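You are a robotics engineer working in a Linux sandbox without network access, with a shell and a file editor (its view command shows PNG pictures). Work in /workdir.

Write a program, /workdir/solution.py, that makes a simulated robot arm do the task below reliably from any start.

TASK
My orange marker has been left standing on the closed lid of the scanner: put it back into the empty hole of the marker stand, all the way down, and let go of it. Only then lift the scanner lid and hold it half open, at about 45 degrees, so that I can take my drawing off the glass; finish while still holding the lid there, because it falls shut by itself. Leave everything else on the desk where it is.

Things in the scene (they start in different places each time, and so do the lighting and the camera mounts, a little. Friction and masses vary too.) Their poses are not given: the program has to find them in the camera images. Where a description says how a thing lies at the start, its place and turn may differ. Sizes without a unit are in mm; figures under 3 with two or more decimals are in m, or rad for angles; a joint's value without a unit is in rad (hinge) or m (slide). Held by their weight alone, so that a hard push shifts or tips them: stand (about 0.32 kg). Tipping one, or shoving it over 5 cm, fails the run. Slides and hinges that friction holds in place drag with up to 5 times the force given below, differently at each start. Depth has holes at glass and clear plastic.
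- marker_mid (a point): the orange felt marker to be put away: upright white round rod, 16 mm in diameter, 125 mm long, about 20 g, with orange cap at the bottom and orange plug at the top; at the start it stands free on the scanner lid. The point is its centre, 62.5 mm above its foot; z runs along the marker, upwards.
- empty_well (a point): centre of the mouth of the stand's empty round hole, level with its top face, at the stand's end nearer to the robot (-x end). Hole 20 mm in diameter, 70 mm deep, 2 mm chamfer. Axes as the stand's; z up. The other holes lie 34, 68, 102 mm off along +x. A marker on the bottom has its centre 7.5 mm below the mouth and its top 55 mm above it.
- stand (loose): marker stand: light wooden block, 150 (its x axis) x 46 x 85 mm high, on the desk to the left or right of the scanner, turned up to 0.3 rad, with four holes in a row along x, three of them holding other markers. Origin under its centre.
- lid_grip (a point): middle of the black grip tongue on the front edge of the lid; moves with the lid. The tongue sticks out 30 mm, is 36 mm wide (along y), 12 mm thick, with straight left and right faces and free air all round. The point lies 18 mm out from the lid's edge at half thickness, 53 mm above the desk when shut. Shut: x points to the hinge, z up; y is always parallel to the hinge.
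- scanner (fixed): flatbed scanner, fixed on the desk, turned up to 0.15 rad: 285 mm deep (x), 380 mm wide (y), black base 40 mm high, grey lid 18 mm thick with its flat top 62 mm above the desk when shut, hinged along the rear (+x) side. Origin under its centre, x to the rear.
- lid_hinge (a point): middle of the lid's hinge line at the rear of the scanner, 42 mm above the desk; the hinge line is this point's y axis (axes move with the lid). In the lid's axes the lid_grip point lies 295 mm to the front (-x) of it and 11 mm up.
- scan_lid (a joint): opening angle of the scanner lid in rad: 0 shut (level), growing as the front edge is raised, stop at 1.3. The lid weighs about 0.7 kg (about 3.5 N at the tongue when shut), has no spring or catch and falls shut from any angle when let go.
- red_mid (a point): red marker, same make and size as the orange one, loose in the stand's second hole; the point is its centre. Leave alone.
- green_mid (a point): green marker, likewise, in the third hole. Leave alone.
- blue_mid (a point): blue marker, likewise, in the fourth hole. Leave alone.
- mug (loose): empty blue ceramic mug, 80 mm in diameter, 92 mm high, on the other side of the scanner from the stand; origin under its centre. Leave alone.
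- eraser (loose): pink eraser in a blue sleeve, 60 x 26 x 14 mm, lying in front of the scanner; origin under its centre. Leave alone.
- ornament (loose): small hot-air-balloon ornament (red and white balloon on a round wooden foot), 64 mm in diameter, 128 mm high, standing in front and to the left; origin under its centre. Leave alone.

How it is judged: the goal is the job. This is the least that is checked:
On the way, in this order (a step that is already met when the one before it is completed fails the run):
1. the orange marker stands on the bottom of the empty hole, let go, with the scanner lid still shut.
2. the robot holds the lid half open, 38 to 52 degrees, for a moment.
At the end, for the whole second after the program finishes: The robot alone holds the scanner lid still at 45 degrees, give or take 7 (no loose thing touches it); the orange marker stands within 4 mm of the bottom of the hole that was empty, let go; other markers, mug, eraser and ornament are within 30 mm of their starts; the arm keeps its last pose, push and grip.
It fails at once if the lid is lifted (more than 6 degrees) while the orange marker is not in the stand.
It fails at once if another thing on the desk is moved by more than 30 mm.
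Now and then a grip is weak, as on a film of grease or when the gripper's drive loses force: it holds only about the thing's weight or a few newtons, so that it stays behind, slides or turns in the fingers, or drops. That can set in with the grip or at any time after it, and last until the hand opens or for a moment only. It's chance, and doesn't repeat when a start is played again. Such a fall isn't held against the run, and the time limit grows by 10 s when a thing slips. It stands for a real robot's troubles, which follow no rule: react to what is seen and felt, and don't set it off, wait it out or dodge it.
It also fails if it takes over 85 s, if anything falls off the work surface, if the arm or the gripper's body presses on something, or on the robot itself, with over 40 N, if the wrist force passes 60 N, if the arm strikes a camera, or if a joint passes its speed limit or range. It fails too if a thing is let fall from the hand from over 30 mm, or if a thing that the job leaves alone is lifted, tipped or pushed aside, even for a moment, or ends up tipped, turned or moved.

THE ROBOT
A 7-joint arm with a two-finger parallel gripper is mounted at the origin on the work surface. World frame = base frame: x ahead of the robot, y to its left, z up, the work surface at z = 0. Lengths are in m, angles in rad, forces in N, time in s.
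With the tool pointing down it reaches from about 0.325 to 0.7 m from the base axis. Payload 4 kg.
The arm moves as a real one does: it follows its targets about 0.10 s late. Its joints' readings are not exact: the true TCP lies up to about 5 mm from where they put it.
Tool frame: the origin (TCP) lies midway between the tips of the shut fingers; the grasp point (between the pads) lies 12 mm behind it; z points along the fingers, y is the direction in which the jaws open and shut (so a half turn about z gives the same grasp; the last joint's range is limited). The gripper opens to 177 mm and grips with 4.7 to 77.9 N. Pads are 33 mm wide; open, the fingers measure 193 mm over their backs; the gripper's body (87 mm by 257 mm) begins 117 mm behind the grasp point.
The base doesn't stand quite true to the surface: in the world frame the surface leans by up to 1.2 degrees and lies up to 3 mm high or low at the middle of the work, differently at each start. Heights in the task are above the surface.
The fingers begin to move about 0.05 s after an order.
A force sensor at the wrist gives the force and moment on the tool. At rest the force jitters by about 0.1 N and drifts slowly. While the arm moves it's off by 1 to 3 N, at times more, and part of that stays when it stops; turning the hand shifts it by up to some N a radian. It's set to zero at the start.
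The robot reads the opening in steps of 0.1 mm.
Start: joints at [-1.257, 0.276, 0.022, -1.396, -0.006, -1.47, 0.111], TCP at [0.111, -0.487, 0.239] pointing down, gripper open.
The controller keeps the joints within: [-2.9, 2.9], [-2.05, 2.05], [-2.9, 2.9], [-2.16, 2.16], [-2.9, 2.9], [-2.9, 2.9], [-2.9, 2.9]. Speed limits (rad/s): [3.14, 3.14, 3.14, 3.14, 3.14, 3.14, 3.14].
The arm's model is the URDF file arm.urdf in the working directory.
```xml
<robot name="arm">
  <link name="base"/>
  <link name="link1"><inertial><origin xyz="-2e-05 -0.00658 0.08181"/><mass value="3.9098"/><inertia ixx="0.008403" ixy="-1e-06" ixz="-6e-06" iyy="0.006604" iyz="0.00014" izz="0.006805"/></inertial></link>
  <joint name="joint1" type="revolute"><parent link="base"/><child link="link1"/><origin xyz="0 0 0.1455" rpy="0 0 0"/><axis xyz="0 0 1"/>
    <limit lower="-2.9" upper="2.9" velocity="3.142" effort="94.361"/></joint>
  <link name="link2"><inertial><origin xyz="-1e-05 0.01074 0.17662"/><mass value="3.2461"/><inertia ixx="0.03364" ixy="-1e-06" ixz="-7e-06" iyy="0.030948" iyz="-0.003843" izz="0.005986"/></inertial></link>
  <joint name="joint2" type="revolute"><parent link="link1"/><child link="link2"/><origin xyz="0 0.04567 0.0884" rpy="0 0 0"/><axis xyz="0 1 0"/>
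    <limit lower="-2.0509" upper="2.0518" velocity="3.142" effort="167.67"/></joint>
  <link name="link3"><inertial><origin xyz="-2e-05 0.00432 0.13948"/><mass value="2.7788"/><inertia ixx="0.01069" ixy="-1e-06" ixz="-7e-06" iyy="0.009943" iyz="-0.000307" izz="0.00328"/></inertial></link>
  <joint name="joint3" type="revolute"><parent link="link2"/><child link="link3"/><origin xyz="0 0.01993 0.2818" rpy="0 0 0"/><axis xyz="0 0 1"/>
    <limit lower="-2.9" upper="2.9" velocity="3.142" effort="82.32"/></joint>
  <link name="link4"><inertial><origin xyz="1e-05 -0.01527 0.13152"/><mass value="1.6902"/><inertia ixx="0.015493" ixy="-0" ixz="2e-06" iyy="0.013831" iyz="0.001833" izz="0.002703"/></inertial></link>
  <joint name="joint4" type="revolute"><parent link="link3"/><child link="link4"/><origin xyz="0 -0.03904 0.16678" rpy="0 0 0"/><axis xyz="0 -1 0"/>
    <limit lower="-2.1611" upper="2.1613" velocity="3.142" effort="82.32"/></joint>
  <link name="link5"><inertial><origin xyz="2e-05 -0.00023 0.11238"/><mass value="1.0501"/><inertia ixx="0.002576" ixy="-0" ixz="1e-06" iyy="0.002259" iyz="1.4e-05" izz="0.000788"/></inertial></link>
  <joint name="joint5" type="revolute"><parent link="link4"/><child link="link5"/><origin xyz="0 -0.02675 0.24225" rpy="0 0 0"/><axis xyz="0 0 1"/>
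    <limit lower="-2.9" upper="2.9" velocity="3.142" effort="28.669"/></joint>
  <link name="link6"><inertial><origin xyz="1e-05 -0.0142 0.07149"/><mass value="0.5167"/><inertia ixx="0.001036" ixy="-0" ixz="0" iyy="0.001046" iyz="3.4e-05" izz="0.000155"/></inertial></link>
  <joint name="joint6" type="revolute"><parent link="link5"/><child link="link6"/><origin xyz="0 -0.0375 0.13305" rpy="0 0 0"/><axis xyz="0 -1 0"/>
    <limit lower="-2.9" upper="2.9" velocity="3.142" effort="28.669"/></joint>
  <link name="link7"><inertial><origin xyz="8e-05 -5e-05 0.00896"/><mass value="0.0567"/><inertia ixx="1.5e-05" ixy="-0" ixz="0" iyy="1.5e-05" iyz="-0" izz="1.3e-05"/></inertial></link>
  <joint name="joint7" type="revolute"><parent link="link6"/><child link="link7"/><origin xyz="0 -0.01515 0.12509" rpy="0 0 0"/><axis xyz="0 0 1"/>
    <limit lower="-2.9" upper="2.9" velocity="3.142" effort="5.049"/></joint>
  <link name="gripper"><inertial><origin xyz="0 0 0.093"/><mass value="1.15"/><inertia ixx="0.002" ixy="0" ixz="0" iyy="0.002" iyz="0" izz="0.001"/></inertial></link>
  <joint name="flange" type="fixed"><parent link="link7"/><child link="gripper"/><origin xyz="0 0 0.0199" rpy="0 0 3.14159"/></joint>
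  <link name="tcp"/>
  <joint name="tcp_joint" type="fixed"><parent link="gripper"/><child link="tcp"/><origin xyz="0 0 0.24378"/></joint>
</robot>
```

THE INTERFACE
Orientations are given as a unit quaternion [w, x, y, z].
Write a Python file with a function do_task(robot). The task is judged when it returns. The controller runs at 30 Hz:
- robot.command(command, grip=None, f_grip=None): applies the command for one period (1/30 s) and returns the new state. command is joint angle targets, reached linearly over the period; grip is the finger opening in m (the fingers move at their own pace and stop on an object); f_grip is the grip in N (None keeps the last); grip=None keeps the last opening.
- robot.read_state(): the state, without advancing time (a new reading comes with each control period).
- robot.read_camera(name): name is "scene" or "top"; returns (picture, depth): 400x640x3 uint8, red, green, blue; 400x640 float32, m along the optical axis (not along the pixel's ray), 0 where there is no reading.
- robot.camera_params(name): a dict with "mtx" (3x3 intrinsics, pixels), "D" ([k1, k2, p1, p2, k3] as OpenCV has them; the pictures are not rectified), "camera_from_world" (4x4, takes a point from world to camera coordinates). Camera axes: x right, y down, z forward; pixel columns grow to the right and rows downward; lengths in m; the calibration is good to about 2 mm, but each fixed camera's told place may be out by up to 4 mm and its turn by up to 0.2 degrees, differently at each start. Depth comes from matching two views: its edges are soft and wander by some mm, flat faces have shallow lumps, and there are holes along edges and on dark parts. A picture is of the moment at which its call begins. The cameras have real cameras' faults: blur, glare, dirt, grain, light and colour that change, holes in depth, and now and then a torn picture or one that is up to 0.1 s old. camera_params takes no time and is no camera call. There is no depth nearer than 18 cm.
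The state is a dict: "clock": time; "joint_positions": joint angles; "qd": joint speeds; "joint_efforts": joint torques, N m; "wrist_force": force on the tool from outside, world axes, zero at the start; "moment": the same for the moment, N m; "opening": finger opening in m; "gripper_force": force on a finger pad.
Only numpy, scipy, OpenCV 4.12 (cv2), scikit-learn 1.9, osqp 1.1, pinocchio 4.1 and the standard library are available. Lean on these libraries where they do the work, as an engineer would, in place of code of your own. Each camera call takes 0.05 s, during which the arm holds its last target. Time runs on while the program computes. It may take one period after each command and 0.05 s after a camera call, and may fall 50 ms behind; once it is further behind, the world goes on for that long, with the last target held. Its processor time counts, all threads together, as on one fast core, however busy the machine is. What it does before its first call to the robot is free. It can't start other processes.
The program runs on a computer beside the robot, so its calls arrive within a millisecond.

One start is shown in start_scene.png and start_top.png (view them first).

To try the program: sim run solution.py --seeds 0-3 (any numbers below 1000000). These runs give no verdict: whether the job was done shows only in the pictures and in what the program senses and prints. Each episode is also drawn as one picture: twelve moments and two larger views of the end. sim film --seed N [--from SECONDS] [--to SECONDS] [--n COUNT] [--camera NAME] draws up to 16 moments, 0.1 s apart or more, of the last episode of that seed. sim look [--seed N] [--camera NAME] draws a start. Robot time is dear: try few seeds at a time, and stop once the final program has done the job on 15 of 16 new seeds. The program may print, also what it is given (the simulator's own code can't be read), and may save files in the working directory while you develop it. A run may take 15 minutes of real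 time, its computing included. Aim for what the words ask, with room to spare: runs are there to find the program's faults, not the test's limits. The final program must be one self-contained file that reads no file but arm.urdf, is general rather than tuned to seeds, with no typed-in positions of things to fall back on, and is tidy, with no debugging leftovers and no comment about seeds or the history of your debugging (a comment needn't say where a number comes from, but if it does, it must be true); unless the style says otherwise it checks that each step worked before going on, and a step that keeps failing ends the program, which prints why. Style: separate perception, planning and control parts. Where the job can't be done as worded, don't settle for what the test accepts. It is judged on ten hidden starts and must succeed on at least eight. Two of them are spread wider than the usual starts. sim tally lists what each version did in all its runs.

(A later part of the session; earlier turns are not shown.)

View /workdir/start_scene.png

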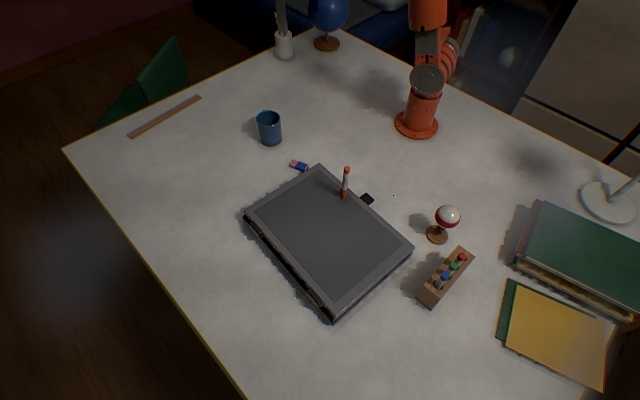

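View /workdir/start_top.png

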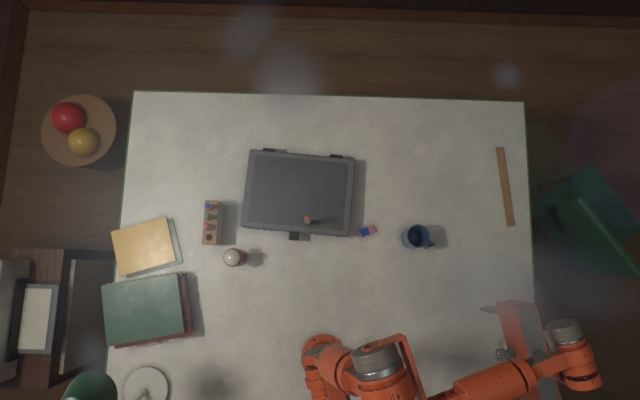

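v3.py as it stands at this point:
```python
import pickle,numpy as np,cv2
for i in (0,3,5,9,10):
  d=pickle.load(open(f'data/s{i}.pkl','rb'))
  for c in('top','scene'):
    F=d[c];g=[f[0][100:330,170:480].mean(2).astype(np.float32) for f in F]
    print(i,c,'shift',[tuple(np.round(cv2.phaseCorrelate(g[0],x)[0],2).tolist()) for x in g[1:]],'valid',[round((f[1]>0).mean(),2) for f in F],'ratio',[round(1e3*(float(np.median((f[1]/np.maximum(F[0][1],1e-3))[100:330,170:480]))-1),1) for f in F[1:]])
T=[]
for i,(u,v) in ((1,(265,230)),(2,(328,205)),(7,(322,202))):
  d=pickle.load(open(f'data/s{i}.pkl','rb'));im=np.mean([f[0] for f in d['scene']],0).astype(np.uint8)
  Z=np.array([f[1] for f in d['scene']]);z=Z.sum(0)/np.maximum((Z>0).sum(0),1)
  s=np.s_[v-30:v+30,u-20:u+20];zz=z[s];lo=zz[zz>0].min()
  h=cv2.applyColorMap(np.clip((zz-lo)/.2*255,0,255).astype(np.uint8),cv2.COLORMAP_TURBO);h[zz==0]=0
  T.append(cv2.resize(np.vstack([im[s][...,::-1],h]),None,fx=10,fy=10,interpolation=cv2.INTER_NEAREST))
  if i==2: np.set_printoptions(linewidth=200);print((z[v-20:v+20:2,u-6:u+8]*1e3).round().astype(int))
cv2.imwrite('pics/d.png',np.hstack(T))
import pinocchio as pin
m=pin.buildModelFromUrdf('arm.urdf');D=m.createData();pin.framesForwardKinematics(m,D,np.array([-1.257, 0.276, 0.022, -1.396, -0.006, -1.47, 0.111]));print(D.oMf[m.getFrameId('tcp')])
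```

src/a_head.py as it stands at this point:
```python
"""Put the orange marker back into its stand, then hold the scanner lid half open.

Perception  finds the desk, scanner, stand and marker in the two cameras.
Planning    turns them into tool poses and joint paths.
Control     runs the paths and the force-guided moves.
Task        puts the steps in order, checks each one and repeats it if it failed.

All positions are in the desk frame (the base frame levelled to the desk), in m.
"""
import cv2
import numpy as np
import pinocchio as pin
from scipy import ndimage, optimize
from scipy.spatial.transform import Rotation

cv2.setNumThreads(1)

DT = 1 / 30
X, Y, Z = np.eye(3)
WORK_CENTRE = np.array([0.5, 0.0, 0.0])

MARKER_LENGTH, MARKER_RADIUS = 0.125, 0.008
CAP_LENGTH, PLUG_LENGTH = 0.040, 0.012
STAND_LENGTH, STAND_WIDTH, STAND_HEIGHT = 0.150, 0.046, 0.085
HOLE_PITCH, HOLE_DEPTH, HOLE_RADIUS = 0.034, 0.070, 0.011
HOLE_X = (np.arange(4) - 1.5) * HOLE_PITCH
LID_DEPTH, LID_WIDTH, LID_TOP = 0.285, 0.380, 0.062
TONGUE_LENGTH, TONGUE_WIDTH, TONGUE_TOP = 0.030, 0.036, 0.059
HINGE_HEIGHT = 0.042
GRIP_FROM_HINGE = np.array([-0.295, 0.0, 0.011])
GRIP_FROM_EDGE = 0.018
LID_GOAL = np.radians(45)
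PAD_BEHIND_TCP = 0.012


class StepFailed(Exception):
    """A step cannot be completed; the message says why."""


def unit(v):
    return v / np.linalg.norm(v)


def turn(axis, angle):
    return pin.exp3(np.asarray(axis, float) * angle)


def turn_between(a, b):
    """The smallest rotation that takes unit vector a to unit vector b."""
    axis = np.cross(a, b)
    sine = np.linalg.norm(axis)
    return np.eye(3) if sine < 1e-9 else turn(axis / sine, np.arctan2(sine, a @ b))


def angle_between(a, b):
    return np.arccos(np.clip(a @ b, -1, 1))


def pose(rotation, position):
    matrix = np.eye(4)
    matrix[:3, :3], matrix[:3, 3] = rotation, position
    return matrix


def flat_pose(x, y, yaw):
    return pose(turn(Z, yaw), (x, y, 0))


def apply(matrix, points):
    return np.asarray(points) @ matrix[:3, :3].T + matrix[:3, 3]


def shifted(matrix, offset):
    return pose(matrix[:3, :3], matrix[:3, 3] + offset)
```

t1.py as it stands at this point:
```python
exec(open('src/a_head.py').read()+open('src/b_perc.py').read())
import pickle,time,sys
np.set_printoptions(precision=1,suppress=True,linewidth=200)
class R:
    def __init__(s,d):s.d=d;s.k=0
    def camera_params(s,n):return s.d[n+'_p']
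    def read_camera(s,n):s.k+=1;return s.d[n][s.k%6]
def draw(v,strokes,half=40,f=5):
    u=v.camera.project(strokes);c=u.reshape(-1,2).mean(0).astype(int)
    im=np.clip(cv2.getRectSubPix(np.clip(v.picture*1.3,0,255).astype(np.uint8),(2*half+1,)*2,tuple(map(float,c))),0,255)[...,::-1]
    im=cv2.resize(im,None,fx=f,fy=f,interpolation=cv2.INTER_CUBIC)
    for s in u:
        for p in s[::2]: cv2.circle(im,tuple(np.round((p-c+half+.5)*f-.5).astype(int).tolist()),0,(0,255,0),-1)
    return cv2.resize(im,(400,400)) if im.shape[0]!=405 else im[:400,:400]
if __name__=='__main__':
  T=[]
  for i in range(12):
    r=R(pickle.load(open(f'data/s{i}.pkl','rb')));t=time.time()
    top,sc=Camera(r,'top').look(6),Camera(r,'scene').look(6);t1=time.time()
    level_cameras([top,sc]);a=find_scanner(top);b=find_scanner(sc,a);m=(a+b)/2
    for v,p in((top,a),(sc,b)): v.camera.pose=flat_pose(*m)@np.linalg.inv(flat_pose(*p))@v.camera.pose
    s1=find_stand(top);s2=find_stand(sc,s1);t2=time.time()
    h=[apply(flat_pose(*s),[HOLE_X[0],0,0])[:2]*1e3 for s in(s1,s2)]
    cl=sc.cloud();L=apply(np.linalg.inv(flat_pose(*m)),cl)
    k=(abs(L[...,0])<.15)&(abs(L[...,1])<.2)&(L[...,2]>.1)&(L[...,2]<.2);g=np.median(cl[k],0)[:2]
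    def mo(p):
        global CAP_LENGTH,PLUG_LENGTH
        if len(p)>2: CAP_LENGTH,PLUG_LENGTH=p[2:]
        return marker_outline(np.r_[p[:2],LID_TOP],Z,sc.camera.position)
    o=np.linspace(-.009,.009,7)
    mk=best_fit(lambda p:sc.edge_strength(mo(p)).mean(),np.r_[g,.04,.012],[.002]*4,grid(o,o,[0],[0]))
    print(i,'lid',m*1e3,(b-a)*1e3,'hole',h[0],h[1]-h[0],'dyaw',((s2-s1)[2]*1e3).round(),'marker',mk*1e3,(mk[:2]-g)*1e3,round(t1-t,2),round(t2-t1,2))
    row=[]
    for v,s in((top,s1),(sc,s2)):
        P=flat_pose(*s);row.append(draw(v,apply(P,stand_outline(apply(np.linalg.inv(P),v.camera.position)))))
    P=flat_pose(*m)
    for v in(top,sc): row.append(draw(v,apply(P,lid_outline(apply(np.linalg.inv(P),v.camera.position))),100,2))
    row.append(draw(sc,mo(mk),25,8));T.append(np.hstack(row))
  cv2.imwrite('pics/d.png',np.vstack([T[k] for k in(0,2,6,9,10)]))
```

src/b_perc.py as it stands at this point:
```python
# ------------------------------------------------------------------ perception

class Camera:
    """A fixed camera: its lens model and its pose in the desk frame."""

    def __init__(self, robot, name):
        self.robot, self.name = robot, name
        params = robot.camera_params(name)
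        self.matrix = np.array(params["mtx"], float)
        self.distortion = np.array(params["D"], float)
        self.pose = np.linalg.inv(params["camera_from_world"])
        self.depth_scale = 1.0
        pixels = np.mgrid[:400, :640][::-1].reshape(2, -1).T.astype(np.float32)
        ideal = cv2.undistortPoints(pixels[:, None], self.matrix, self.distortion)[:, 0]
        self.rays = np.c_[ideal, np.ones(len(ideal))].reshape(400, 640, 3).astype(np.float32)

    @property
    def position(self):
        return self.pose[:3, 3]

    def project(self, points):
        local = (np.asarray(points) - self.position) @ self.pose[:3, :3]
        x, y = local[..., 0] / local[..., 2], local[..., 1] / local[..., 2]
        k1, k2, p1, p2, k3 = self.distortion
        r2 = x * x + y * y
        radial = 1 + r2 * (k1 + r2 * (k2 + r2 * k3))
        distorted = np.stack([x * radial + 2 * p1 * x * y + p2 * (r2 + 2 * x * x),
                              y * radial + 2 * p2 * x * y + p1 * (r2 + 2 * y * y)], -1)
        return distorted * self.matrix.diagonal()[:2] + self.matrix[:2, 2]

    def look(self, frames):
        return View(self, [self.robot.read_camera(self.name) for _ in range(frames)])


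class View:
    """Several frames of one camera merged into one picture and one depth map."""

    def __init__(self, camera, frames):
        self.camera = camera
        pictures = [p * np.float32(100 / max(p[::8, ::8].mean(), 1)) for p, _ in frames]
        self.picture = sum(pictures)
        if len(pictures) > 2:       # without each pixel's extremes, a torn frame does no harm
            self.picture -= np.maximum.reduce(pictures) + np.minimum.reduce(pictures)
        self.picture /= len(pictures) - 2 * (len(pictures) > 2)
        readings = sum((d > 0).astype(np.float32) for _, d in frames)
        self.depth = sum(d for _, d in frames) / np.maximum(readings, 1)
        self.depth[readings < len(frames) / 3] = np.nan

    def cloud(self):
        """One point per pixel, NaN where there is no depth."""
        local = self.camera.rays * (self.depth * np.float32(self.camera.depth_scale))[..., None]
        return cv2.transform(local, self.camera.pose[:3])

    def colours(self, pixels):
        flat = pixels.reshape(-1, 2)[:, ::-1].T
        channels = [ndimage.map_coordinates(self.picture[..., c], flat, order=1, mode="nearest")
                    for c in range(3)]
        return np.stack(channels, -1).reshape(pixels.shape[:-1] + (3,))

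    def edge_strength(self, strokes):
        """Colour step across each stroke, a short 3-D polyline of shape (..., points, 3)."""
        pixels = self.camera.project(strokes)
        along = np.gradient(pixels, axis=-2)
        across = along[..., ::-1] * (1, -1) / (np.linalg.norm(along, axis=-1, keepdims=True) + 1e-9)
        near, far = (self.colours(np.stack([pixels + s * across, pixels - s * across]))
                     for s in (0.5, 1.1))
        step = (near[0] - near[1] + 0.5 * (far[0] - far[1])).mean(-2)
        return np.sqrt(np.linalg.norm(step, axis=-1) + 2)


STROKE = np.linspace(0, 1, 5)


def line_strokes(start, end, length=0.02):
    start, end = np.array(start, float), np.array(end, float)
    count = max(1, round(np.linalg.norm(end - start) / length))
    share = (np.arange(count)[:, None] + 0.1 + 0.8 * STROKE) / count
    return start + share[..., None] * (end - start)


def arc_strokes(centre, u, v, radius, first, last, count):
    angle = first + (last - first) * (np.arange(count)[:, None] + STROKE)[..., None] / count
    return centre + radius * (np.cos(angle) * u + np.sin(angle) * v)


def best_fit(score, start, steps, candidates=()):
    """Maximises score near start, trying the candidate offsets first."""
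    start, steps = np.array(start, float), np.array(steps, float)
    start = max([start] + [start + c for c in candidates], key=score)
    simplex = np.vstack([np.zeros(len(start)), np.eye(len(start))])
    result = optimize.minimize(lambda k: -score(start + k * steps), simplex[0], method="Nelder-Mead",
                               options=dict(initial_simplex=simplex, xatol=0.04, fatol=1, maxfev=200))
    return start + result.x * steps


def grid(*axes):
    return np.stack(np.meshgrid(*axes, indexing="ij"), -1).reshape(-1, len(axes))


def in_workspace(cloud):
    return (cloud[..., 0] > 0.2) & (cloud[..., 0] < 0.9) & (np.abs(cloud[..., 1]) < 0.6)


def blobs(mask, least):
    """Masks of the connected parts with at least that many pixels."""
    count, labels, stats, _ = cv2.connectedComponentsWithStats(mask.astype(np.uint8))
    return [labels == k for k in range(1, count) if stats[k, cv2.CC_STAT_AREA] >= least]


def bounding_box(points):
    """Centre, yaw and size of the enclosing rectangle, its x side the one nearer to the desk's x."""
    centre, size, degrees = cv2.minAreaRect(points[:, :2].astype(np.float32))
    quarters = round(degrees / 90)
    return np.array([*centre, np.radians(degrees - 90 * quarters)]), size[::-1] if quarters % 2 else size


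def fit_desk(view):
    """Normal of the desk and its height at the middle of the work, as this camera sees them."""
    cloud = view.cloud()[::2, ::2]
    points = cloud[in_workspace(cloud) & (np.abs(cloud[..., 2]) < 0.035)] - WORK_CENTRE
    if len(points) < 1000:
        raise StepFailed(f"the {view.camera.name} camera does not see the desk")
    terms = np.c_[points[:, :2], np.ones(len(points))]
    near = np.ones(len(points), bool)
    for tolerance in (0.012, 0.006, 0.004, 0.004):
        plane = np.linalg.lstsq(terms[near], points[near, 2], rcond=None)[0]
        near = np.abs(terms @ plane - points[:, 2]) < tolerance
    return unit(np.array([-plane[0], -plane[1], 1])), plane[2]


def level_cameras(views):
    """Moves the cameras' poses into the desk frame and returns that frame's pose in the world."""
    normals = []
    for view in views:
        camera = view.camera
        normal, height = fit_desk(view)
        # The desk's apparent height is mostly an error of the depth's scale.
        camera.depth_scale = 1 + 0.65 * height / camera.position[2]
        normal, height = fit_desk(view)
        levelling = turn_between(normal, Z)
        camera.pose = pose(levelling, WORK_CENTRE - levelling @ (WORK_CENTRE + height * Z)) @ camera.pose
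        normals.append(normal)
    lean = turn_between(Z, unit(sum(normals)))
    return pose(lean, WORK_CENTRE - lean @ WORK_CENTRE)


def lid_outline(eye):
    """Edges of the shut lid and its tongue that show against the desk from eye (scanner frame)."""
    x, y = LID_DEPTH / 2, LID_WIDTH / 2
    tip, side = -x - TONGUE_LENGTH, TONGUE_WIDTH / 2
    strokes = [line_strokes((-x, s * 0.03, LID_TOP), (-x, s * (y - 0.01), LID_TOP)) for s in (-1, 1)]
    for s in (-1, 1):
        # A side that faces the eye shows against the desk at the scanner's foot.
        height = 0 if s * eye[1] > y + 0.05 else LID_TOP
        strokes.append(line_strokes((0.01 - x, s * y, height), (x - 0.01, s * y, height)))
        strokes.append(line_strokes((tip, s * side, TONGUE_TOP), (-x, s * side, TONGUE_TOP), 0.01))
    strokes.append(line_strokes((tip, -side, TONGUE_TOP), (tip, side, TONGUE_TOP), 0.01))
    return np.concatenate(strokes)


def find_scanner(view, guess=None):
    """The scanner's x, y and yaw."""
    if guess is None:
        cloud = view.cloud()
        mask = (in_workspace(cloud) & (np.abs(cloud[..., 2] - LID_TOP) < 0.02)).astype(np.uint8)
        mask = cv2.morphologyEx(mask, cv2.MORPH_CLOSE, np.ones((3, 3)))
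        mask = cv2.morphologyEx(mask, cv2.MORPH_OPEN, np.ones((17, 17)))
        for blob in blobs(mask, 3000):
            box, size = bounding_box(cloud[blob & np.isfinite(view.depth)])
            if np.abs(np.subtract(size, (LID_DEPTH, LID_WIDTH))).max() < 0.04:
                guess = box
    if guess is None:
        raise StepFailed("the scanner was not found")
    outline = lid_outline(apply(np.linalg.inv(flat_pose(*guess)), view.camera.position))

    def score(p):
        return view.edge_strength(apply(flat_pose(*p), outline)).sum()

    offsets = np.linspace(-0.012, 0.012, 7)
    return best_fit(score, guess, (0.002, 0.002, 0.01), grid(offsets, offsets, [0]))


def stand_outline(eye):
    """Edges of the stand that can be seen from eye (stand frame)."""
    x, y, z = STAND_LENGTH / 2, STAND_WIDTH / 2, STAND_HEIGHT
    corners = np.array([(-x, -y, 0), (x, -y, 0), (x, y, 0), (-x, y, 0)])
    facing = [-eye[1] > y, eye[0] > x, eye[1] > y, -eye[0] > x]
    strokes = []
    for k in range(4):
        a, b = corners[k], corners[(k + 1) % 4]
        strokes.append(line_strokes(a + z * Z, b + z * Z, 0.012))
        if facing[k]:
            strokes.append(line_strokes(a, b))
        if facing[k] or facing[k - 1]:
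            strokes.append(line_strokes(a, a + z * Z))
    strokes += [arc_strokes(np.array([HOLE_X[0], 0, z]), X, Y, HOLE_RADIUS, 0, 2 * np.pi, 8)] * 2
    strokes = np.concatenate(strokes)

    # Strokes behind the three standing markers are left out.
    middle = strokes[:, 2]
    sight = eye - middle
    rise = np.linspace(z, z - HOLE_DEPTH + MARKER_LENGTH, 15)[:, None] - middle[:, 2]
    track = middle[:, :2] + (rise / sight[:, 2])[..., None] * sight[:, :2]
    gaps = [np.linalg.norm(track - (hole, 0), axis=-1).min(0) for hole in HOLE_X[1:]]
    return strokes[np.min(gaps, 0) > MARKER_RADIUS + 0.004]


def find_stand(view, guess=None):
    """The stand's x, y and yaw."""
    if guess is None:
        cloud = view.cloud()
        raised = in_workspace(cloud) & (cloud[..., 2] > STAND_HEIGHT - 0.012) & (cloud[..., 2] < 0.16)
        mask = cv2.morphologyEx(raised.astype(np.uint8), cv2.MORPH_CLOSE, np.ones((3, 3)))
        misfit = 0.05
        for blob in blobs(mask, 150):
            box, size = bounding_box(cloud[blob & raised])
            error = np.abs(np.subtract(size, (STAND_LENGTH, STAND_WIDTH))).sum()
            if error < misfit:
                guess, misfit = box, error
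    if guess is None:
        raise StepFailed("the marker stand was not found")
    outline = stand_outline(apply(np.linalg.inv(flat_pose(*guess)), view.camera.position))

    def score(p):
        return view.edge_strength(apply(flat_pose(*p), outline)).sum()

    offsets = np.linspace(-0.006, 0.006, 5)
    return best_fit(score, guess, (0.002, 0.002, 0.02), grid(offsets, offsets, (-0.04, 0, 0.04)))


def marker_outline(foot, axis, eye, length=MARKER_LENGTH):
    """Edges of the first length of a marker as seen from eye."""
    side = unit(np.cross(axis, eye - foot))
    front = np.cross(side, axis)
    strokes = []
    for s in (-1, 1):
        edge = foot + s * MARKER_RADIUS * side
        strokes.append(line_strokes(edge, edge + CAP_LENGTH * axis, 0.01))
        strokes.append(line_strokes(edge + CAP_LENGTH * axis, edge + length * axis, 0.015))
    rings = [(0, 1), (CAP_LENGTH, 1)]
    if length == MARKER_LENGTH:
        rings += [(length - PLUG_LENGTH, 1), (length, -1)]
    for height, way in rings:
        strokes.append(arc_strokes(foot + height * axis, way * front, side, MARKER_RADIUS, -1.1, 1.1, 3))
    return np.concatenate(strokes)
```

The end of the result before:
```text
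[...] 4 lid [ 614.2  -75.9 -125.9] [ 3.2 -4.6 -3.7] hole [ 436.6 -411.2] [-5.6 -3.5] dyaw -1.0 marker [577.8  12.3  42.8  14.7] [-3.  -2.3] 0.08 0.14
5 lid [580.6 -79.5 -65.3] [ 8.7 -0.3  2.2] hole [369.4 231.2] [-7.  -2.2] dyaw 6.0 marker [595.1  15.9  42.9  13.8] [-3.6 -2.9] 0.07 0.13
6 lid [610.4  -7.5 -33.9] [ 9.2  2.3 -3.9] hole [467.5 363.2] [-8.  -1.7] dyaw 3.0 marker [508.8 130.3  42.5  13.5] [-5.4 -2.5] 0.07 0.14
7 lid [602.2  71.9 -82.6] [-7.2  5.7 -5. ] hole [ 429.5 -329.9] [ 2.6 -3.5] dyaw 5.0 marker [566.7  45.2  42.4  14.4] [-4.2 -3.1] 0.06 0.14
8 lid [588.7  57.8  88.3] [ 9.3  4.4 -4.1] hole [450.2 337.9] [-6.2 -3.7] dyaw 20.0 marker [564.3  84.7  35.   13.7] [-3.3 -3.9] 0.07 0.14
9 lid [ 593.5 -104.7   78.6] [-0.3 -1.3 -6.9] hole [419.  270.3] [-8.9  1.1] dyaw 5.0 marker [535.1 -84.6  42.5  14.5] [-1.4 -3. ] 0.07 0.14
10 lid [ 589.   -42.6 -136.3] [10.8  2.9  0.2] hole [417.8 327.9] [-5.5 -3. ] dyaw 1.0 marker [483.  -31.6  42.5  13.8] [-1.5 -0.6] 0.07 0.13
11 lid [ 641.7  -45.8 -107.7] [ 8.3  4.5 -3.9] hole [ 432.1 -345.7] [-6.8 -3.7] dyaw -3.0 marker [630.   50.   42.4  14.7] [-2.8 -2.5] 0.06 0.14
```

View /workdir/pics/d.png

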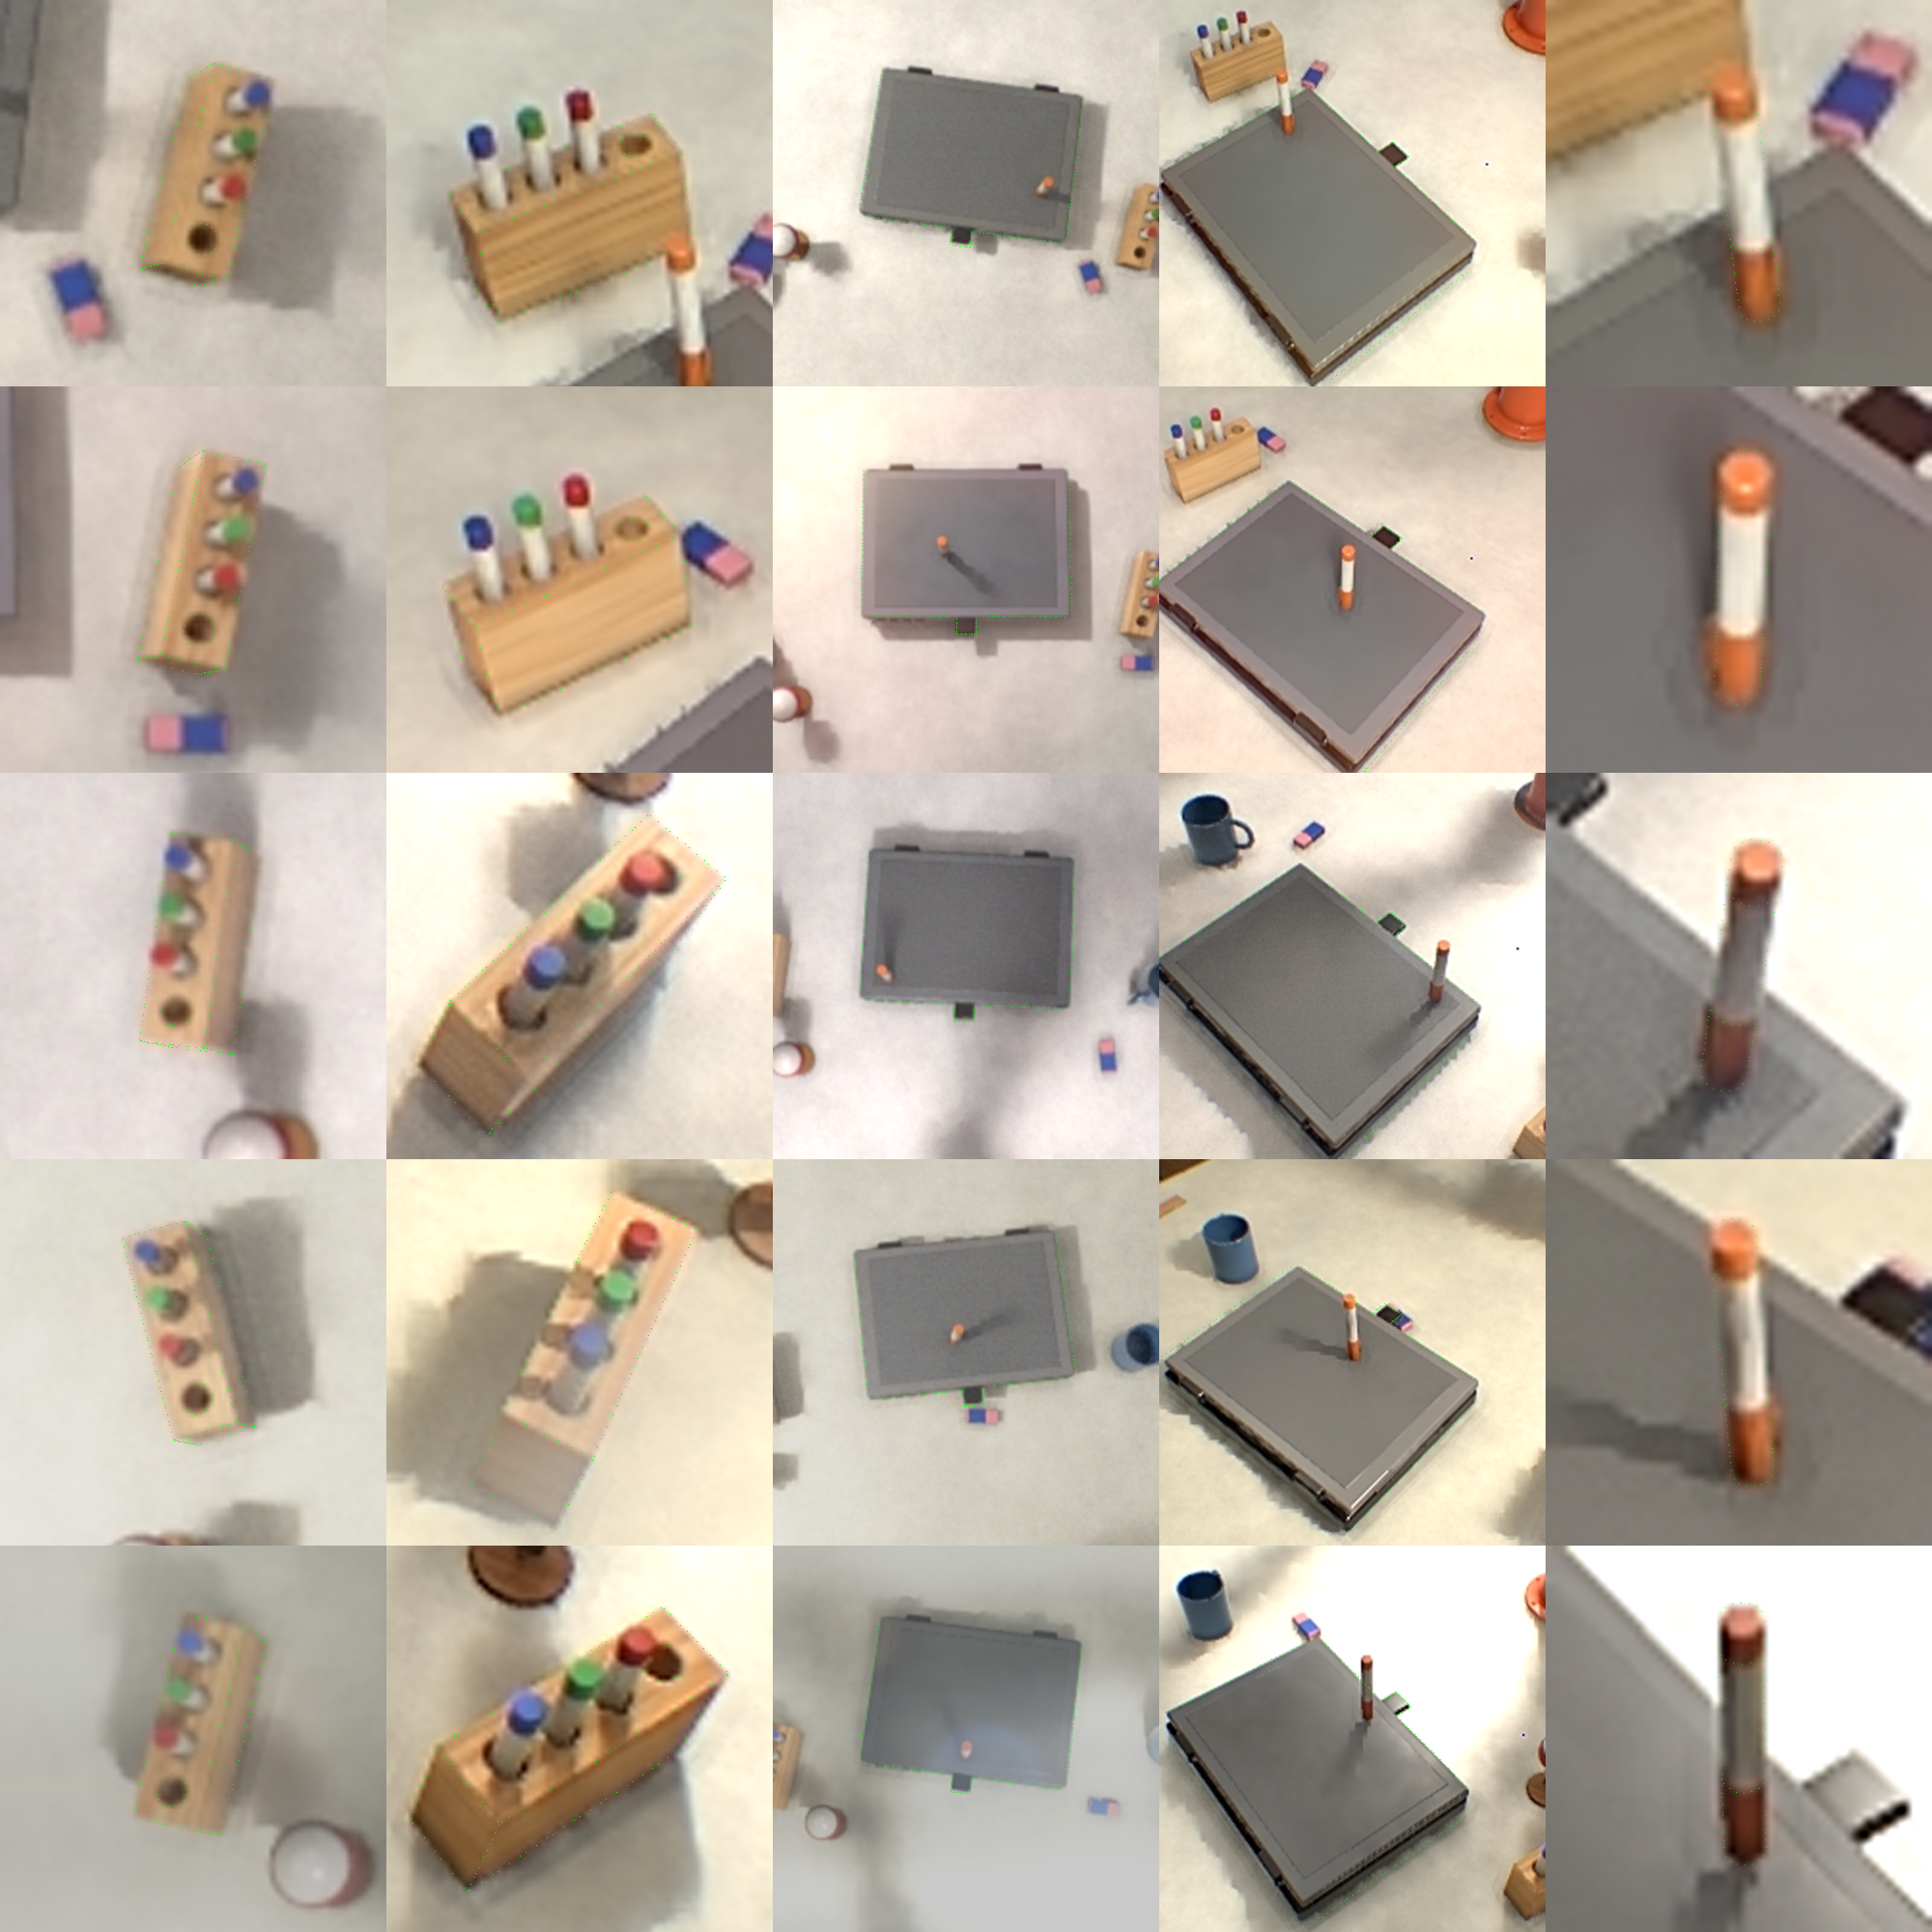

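```bash
cd /workdir; sed -i 's/^CAP_LENGTH, PLUG_LENGTH = .*/CAP_LENGTH, PLUG_LENGTH = 0.042, 0.014/' src/a_head.py; cat > t2.py <<'E'
from t1 import *
A=[[],[]]
for i in range(12):
    r=R(pickle.load(open(f'data/s{i}.pkl','rb')))
    top,sc=Camera(r,'top').look(6),Camera(r,'scene').look(6)
    level_cameras([top,sc]);a=find_scanner(top);b=find_scanner(sc,a)
    g=grid(np.arange(200,-200,-.5)/1e3,np.arange(230,-230,-.5)/1e3,[.062])
    for k,(v,p) in enumerate(((top,a),(sc,b))):
        u=v.camera.project(apply(flat_pose(*p),g)).reshape(800,920,2).astype(np.float32)
        A[k].append(cv2.remap(v.picture,u,None,cv2.INTER_CUBIC))
T=[]
for k in range(2):
    im=np.clip(np.mean(A[k],0)*1.5,0,255).astype(np.uint8)[...,::-1].copy()
    cv2.rectangle(im,(80,115),(840,685),(0,255,0),1);cv2.rectangle(im,(424,685),(496,745),(0,255,0),1);T.append(im)
cv2.imwrite('pics/d.png',np.hstack(T))
E
python3 t2.py
```

View /workdir/pics/d.png

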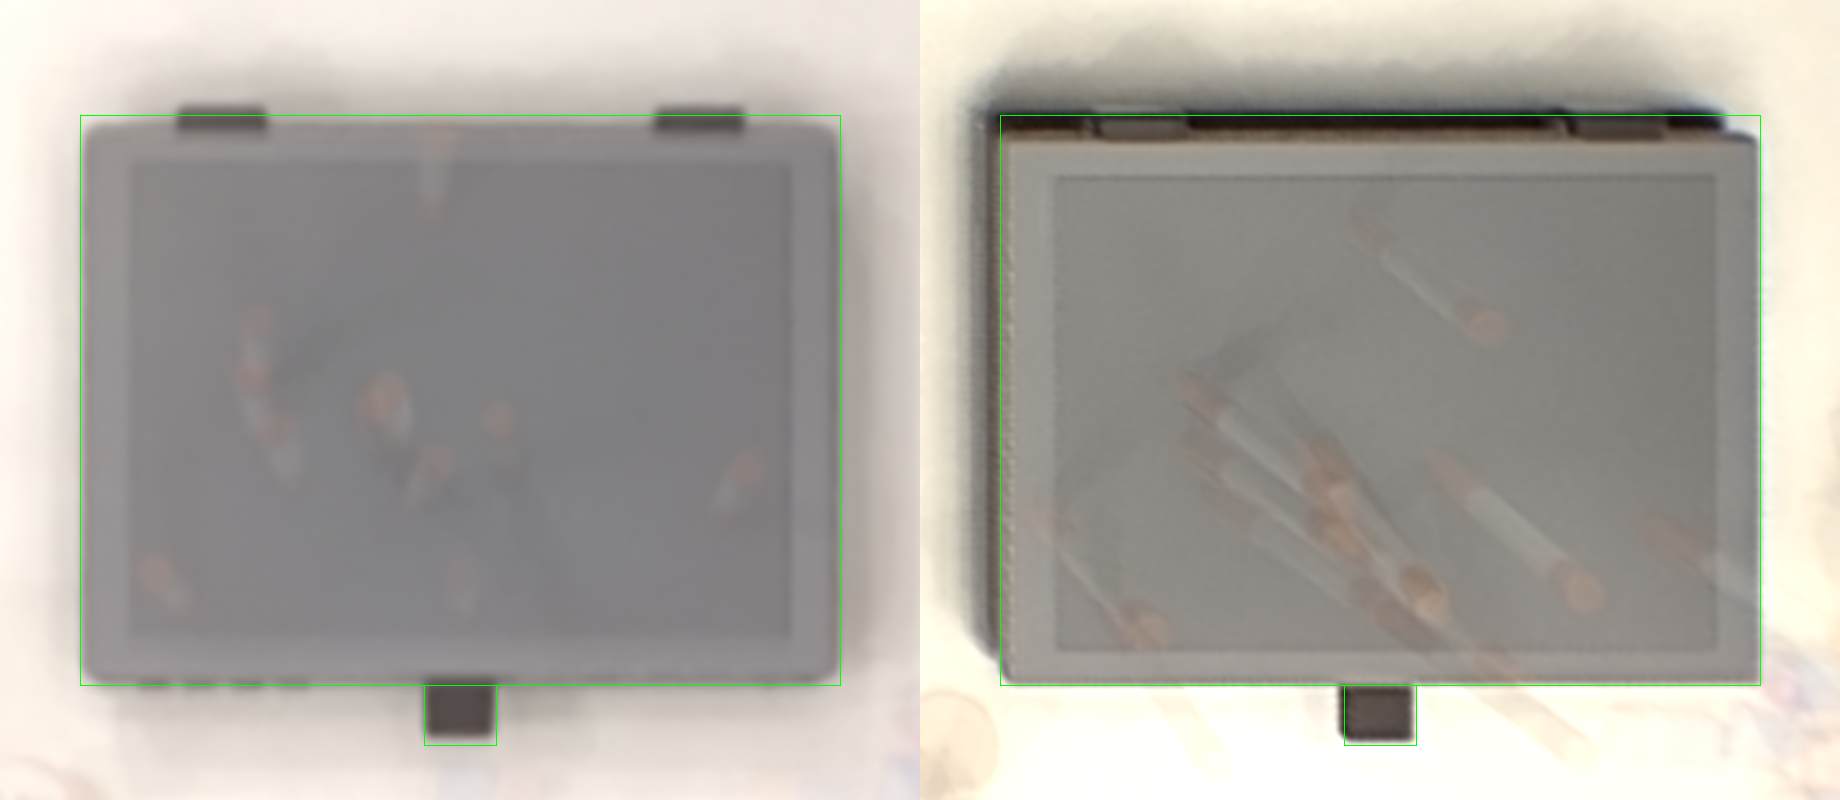

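```bash
cd /workdir; python3 - <<'E'
import re
h=open('src/a_head.py').read()
h=h.replace("LID_DEPTH, LID_WIDTH, LID_TOP = 0.285, 0.380, 0.062","LID_DEPTH, LID_WIDTH, LID_TOP = 0.277, 0.380, 0.062     # depth from the hinge to the front edge")
h=h.replace("TONGUE_LENGTH, TONGUE_WIDTH, TONGUE_TOP = 0.030, 0.036, 0.059\n","TONGUE_LENGTH, TONGUE_WIDTH, TONGUE_HEIGHT = 0.030, 0.036, 0.053\n").replace("GRIP_FROM_HINGE = np.array([-0.295, 0.0, 0.011])\nGRIP_FROM_EDGE = 0.018\n","")
open('src/a_head.py','w').write(h)
p=open('src/b_perc.py').read()
a=p.index('def lid_outline');b=p.index('def stand_outline')
p=p[:a]+'''def lid_outline():
    """Outline of the shut lid and its tongue from above (lid's centre as origin)."""
    x, y = LID_DEPTH / 2, LID_WIDTH / 2
    tip, side = -x - TONGUE_LENGTH, TONGUE_WIDTH / 2
    strokes = [line_strokes((x, -y, LID_TOP), (x, y, LID_TOP)),
               line_strokes((tip, -side, TONGUE_HEIGHT), (tip, side, TONGUE_HEIGHT), 0.005)]
    for s in (-1, 1):
        strokes += [line_strokes((-x, s * side, HINGE_HEIGHT), (-x, s * y, HINGE_HEIGHT)),
                    line_strokes((-x, s * y, LID_TOP), (x, s * y, LID_TOP)),
                    line_strokes((tip, s * side, TONGUE_HEIGHT), (-x, s * side, TONGUE_HEIGHT), 0.005)]
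    return np.concatenate(strokes)


def find_lid(view):
    """The shut lid's x, y and yaw, from the top camera."""
    cloud = view.cloud()
    mask = (in_workspace(cloud) & (np.abs(cloud[..., 2] - LID_TOP) < 0.02)).astype(np.uint8)
    mask = cv2.morphologyEx(mask, cv2.MORPH_CLOSE, np.ones((5, 5)))
    mask = cv2.morphologyEx(mask, cv2.MORPH_OPEN, np.ones((17, 17)))
    outline = lid_outline()
    offsets = np.linspace(-0.009, 0.009, 7)
    for blob in blobs(mask, 3000):
        box, size = bounding_box(cloud[blob & (np.abs(cloud[..., 2] - LID_TOP) < 0.02)])
        if np.abs(np.subtract(size, (LID_DEPTH, LID_WIDTH))).max() < 0.04:
            return best_fit(lambda p: view.edge_strength(apply(flat_pose(*p), outline)).sum(),
                            box, (0.002, 0.002, 0.01), grid(offsets, offsets, (-0.02, 0, 0.02)))
    raise StepFailed("the scanner was not found")


'''+p[b:]
open('src/b_perc.py','w').write(p)
E
cat > src/c_kin.py <<'E'
# -------------------------------------------------------------------- planning

JOINT_LIMITS = np.array([2.9, 2.05, 2.9, 2.16, 2.9, 2.9, 2.9]) - 0.03


class Kinematics:
    """The arm's model, with tool poses in the desk frame."""

    def __init__(self):
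        self.model = pin.buildModelFromUrdf("arm.urdf")
        self.data = self.model.createData()
        self.frame = self.model.getFrameId("tcp")
        self.world_from_desk = np.eye(4)

    def forward(self, q):
        pin.framesForwardKinematics(self.model, self.data, q)
        return np.linalg.solve(self.world_from_desk, self.data.oMf[self.frame].homogeneous)

    def inverse(self, tool, q):
        """Joint angles near q that reach the tool pose, or None."""
        goal = self.world_from_desk @ tool
        for _ in range(40):
            jacobian = pin.computeFrameJacobian(self.model, self.data, q, self.frame,
                                                pin.LOCAL_WORLD_ALIGNED)
            now = pin.updateFramePlacement(self.model, self.data, self.frame)
            error = np.r_[goal[:3, 3] - now.translation, pin.log3(goal[:3, :3] @ now.rotation.T)]
            if np.abs(error).max() < 2e-5:
                return q
            # A costly third joint keeps the elbow up.
            weighted = jacobian * (1, 1, 0.05, 1, 1, 1, 1)
            step = weighted.T @ np.linalg.solve(weighted @ jacobian.T + 1e-5 * np.eye(6), error)
            q = np.clip(q + step / max(1, np.abs(step).max() / 0.3), -JOINT_LIMITS, JOINT_LIMITS)
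        return None

    def line(self, q, goal):
        """Joint path that takes the tool from q to the goal pose in a straight line, or None."""
        start = self.forward(q)
        offset = goal[:3, 3] - start[:3, 3]
        rotation = pin.log3(goal[:3, :3] @ start[:3, :3].T)
        count = int(max(np.linalg.norm(offset) / 0.01, np.linalg.norm(rotation) / 0.04)) + 2
        path = [q]
        for s in np.linspace(0, 1, count)[1:]:
            q = self.inverse(pose(pin.exp3(s * rotation) @ start[:3, :3], start[:3, 3] + s * offset), q)
            if q is None or np.abs(q - path[-1]).max() > 0.3:
                return None
            path.append(q)
        return np.array(path)


def pointing_down(yaw):
    return turn(Z, yaw) @ np.diag([1.0, -1.0, -1.0])


E
cat > logwrap.py <<'E'

import pickle as _pk, os as _os
class _Log:
    def __init__(s,r): s.r=r;s.S=[];s.I=[];s.notes=[]
    def command(s,q,grip=None,f_grip=None):
        st=s.r.command(q,grip,f_grip);s.S.append(dict(st,cmd=np.array(q),grip=grip));return st
    def read_state(s): return s.r.read_state()
    def camera_params(s,n): return s.r.camera_params(n)
    def read_camera(s,n):
        t=s.r.read_state()['clock'];f=s.r.read_camera(n);s.I.append((t,n,f));return f
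_do=do_task
def do_task(robot):
    global LOG
    LOG=L=_Log(robot)
    P={n:robot.camera_params(n) for n in('top','scene')}
    name='log/%06d.pkl'%int(abs(P['top']['camera_from_world'][0,3])*1e7%1e6)
    try:_do(L)
    finally:
        print('end',round(robot.read_state()['clock'],1),name)
        _pk.dump(dict(S=L.S,I=L.I,P=P,notes=L.notes),open(name,'wb'))
E
mkdir -p log
cat > exp1.py <<'E'
def do_task(robot):
    np.set_printoptions(precision=1,suppress=True,linewidth=200)
    K=Kinematics();top,sc=Camera(robot,'top'),Camera(robot,'scene')
    vt,vs=top.look(6),sc.look(6)
    K.world_from_desk=level_cameras([vt,vs]);s1=find_stand(vt);s2=find_stand(vs,s1)
    d=np.r_[(s2-s1)[:2],0]/2;top.pose=shifted(top.pose,d);sc.pose=shifted(sc.pose,-d);st=s2.copy();st[:2]-=d[:2]
    lid=find_lid(vt);hole=apply(flat_pose(*st),[HOLE_X[0],0,STAND_HEIGHT])
    cl=vs.cloud();L=apply(np.linalg.inv(flat_pose(*lid)),cl)
    k=(abs(L[...,0])<.15)&(abs(L[...,1])<.2)&(L[...,2]>.1)&(L[...,2]<.2);g=np.median(cl[k],0)[:2]
    o=np.linspace(-.009,.009,7)
    mk=best_fit(lambda p:vs.edge_strength(marker_outline(np.r_[p,LID_TOP],Z,sc.position)).sum(),g,[.002]*2,grid(o,o))
    Q=[robot.read_state()['joint_positions']]
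    def move(T,dur,**kw):
        P=K.line(Q[0],T);n=int(dur*30)
        for t in np.arange(1,n+1)/n:
            s=t**3*(10-15*t+6*t*t)*(len(P)-1);i=min(int(s),len(P)-2)
            robot.command(P[i]+(s-i)*(P[i+1]-P[i]),**kw)
        Q[0]=P[-1];hold(8)
    def hold(n,**kw):
        for i in range(n):s=robot.command(Q[0],**kw)
        return s
    def note(x): robot.notes.append((robot.read_state()['clock'],x));print(round(robot.read_state()['clock'],2),x)
    R=pointing_down(st[2]);G=LID_TOP+.09
    move(pose(R,np.r_[mk,.23]),2.5,grip=.06,f_grip=20);move(pose(R,np.r_[mk,G]),1)
    sc.look(3);note('close');print(hold(30,grip=0)['opening']);sc.look(3)
    move(pose(R,np.r_[mk,G+.06]),1);move(pose(R,hole+Z*.13),2)
    v=sc.look(6);top.look(3);foot=hole+Z*.04
    f=best_fit(lambda p:v.edge_strength(marker_outline(np.r_[p,foot[2]],Z,sc.position,.07)).sum(),foot[:2],[.002]*2,grid(o,o))
    note(('foot err',(f-foot[:2])*1e3))
    p=np.r_[2*hole[:2]-f,hole[2]+.09+.008];move(pose(R,p),.8);sc.look(6);F0=hold(5)['wrist_force'];note('down')
    for i in range(140):
        p=p-Z*.0007;Q[0]=K.inverse(pose(R,p),Q[0]);s=robot.command(Q[0])
        if s['wrist_force'][2]-F0[2]>4:break
    note(('depth',(hole[2]+.09-p[2])*1e3));hold(15);sc.look(3)
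    if hole[2]+.09-p[2]<.05:return
    note('open');hold(20,grip=.05);move(pose(R,p+Z*.1),1)
    R=pointing_down(lid[2]);g=apply(flat_pose(*lid),[-LID_DEPTH/2-.028,0,TONGUE_HEIGHT-.012])
    move(pose(R,g+Z*.18),2,grip=.065);sc.look(3);move(pose(R,g),1.5);sc.look(3);F0=hold(5)['wrist_force'];note('fwd')
    for i in range(60):
        g=g+R[:,0]*.0004;Q[0]=K.inverse(pose(R,g),Q[0]);s=robot.command(Q[0])
        if (s['wrist_force']-F0)@R[:,0]<-3:break
    note(('edge',i*.4));hold(10);move(pose(R,g-R[:,0]*.007),.5);note('grip');hold(30,grip=0,f_grip=6);sc.look(3)
    hold(20,grip=.06);move(pose(R,g+Z*.15-R[:,0]*.01),1.5)
    move(pose(pointing_down(-.9),[.68,.15,.2]),2.5,grip=.016);sc.look(4);move(pose(pointing_down(.75),[.68,.15,.2]),2);sc.look(4)
E
cat src/a_head.py src/b_perc.py src/c_kin.py exp1.py logwrap.py > dev.py; sim run dev.py --seeds 1-2; ls pics run
```

```text
seed 1: stopped at 34.09 s: the program stopped with an error, or used up its computing time (34.09 s, 0.24 s of it while the program computed)
  peaks (forces smoothed over 0.04 s; joint_speed as a share of its limit): {'wrist_N': 9.79, 'joint_speed': 0.49}
  printed:
    Traceback (most recent call last):
      File "/workdir/dev.py", line 431, in do_task
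        _pk.dump(dict(S=L.S,I=L.I,P=P,notes=L.notes),open(name,'wb'))
        ~~~~~~~~^^^^^^^^^^^^^^^^^^^^^^^^^^^^^^^^^^^^^^^^^^^^^^^^^^^^^
    OSError: [Errno 27] File too large
    5.03 close
    0.015429
    10.16 ('foot err', array([-0.5,  0.4]))
    11.69 down
    15.46 ('depth', np.float64(71.10000000000069))
    16.11 open
    22.54 fwd
    23.98 ('edge', 16.8)
    25.07 grip
    end 34.1 log/167347.pkl
seed 2: stopped at 33.77 s: the program stopped with an error, or used up its computing time (33.77 s, 0.23 s of it while the program computed)
  peaks (forces smoothed over 0.04 s; joint_speed as a share of its limit): {'wrist_N': 10.88, 'joint_speed': 0.49}
  printed:
    Traceback (most recent call last):
      File "/workdir/dev.py", line 431, in do_task
        _pk.dump(dict(S=L.S,I=L.I,P=P,notes=L.notes),open(name,'wb'))
        ~~~~~~~~^^^^^^^^^^^^^^^^^^^^^^^^^^^^^^^^^^^^^^^^^^^^^^^^^^^^^
    OSError: [Errno 27] File too large
    5.01 close
    0.015429
    10.14 ('foot err', array([0.1, 1.9]))
    11.68 down
    15.47 ('depth', np.float64(71.8000000000007))
    16.12 open
    22.56 fwd
    23.66 ('edge', 12.8)
    24.76 grip
    end 33.8 log/140221.pkl
seed 1 drawn, picture: /workdir/pics/film_14_1.png
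seed 2 drawn, picture: /workdir/pics/film_14_2.png
2 run
pics:
d.png
film_14_1.png
film_14_2.png
scene_all.png
top_all.png
ls: cannot access 'run': No such file or directory
```

View /workdir/pics/film_14_1.png

```bash
cd /workdir; ls -la log; python3 - <<'E'
import pickle,io,pickletools
d=open('log/167347.pkl','rb').read();print(len(d))
E
```

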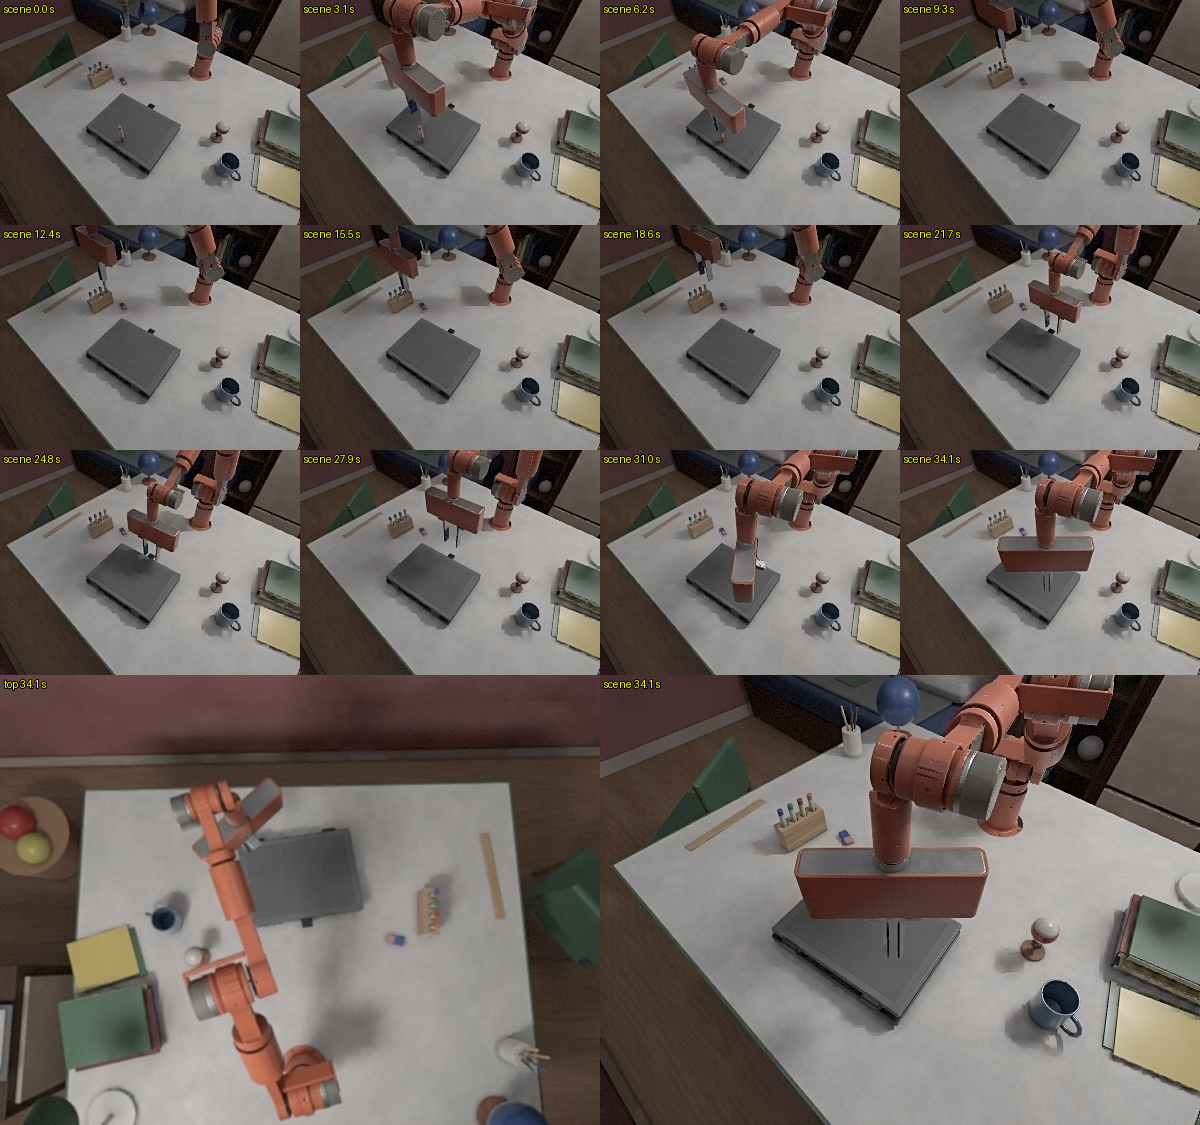

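```text
total 131080
drwxr-xr-x 2 agent agent     4096 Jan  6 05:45 .
drwxr-xr-x 6 agent agent     4096 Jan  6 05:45 ..
-rw-r--r-- 1 agent agent 67108864 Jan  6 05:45 140221.pkl
-rw-r--r-- 1 agent agent 67108864 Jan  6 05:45 167347.pkl
67108864
```

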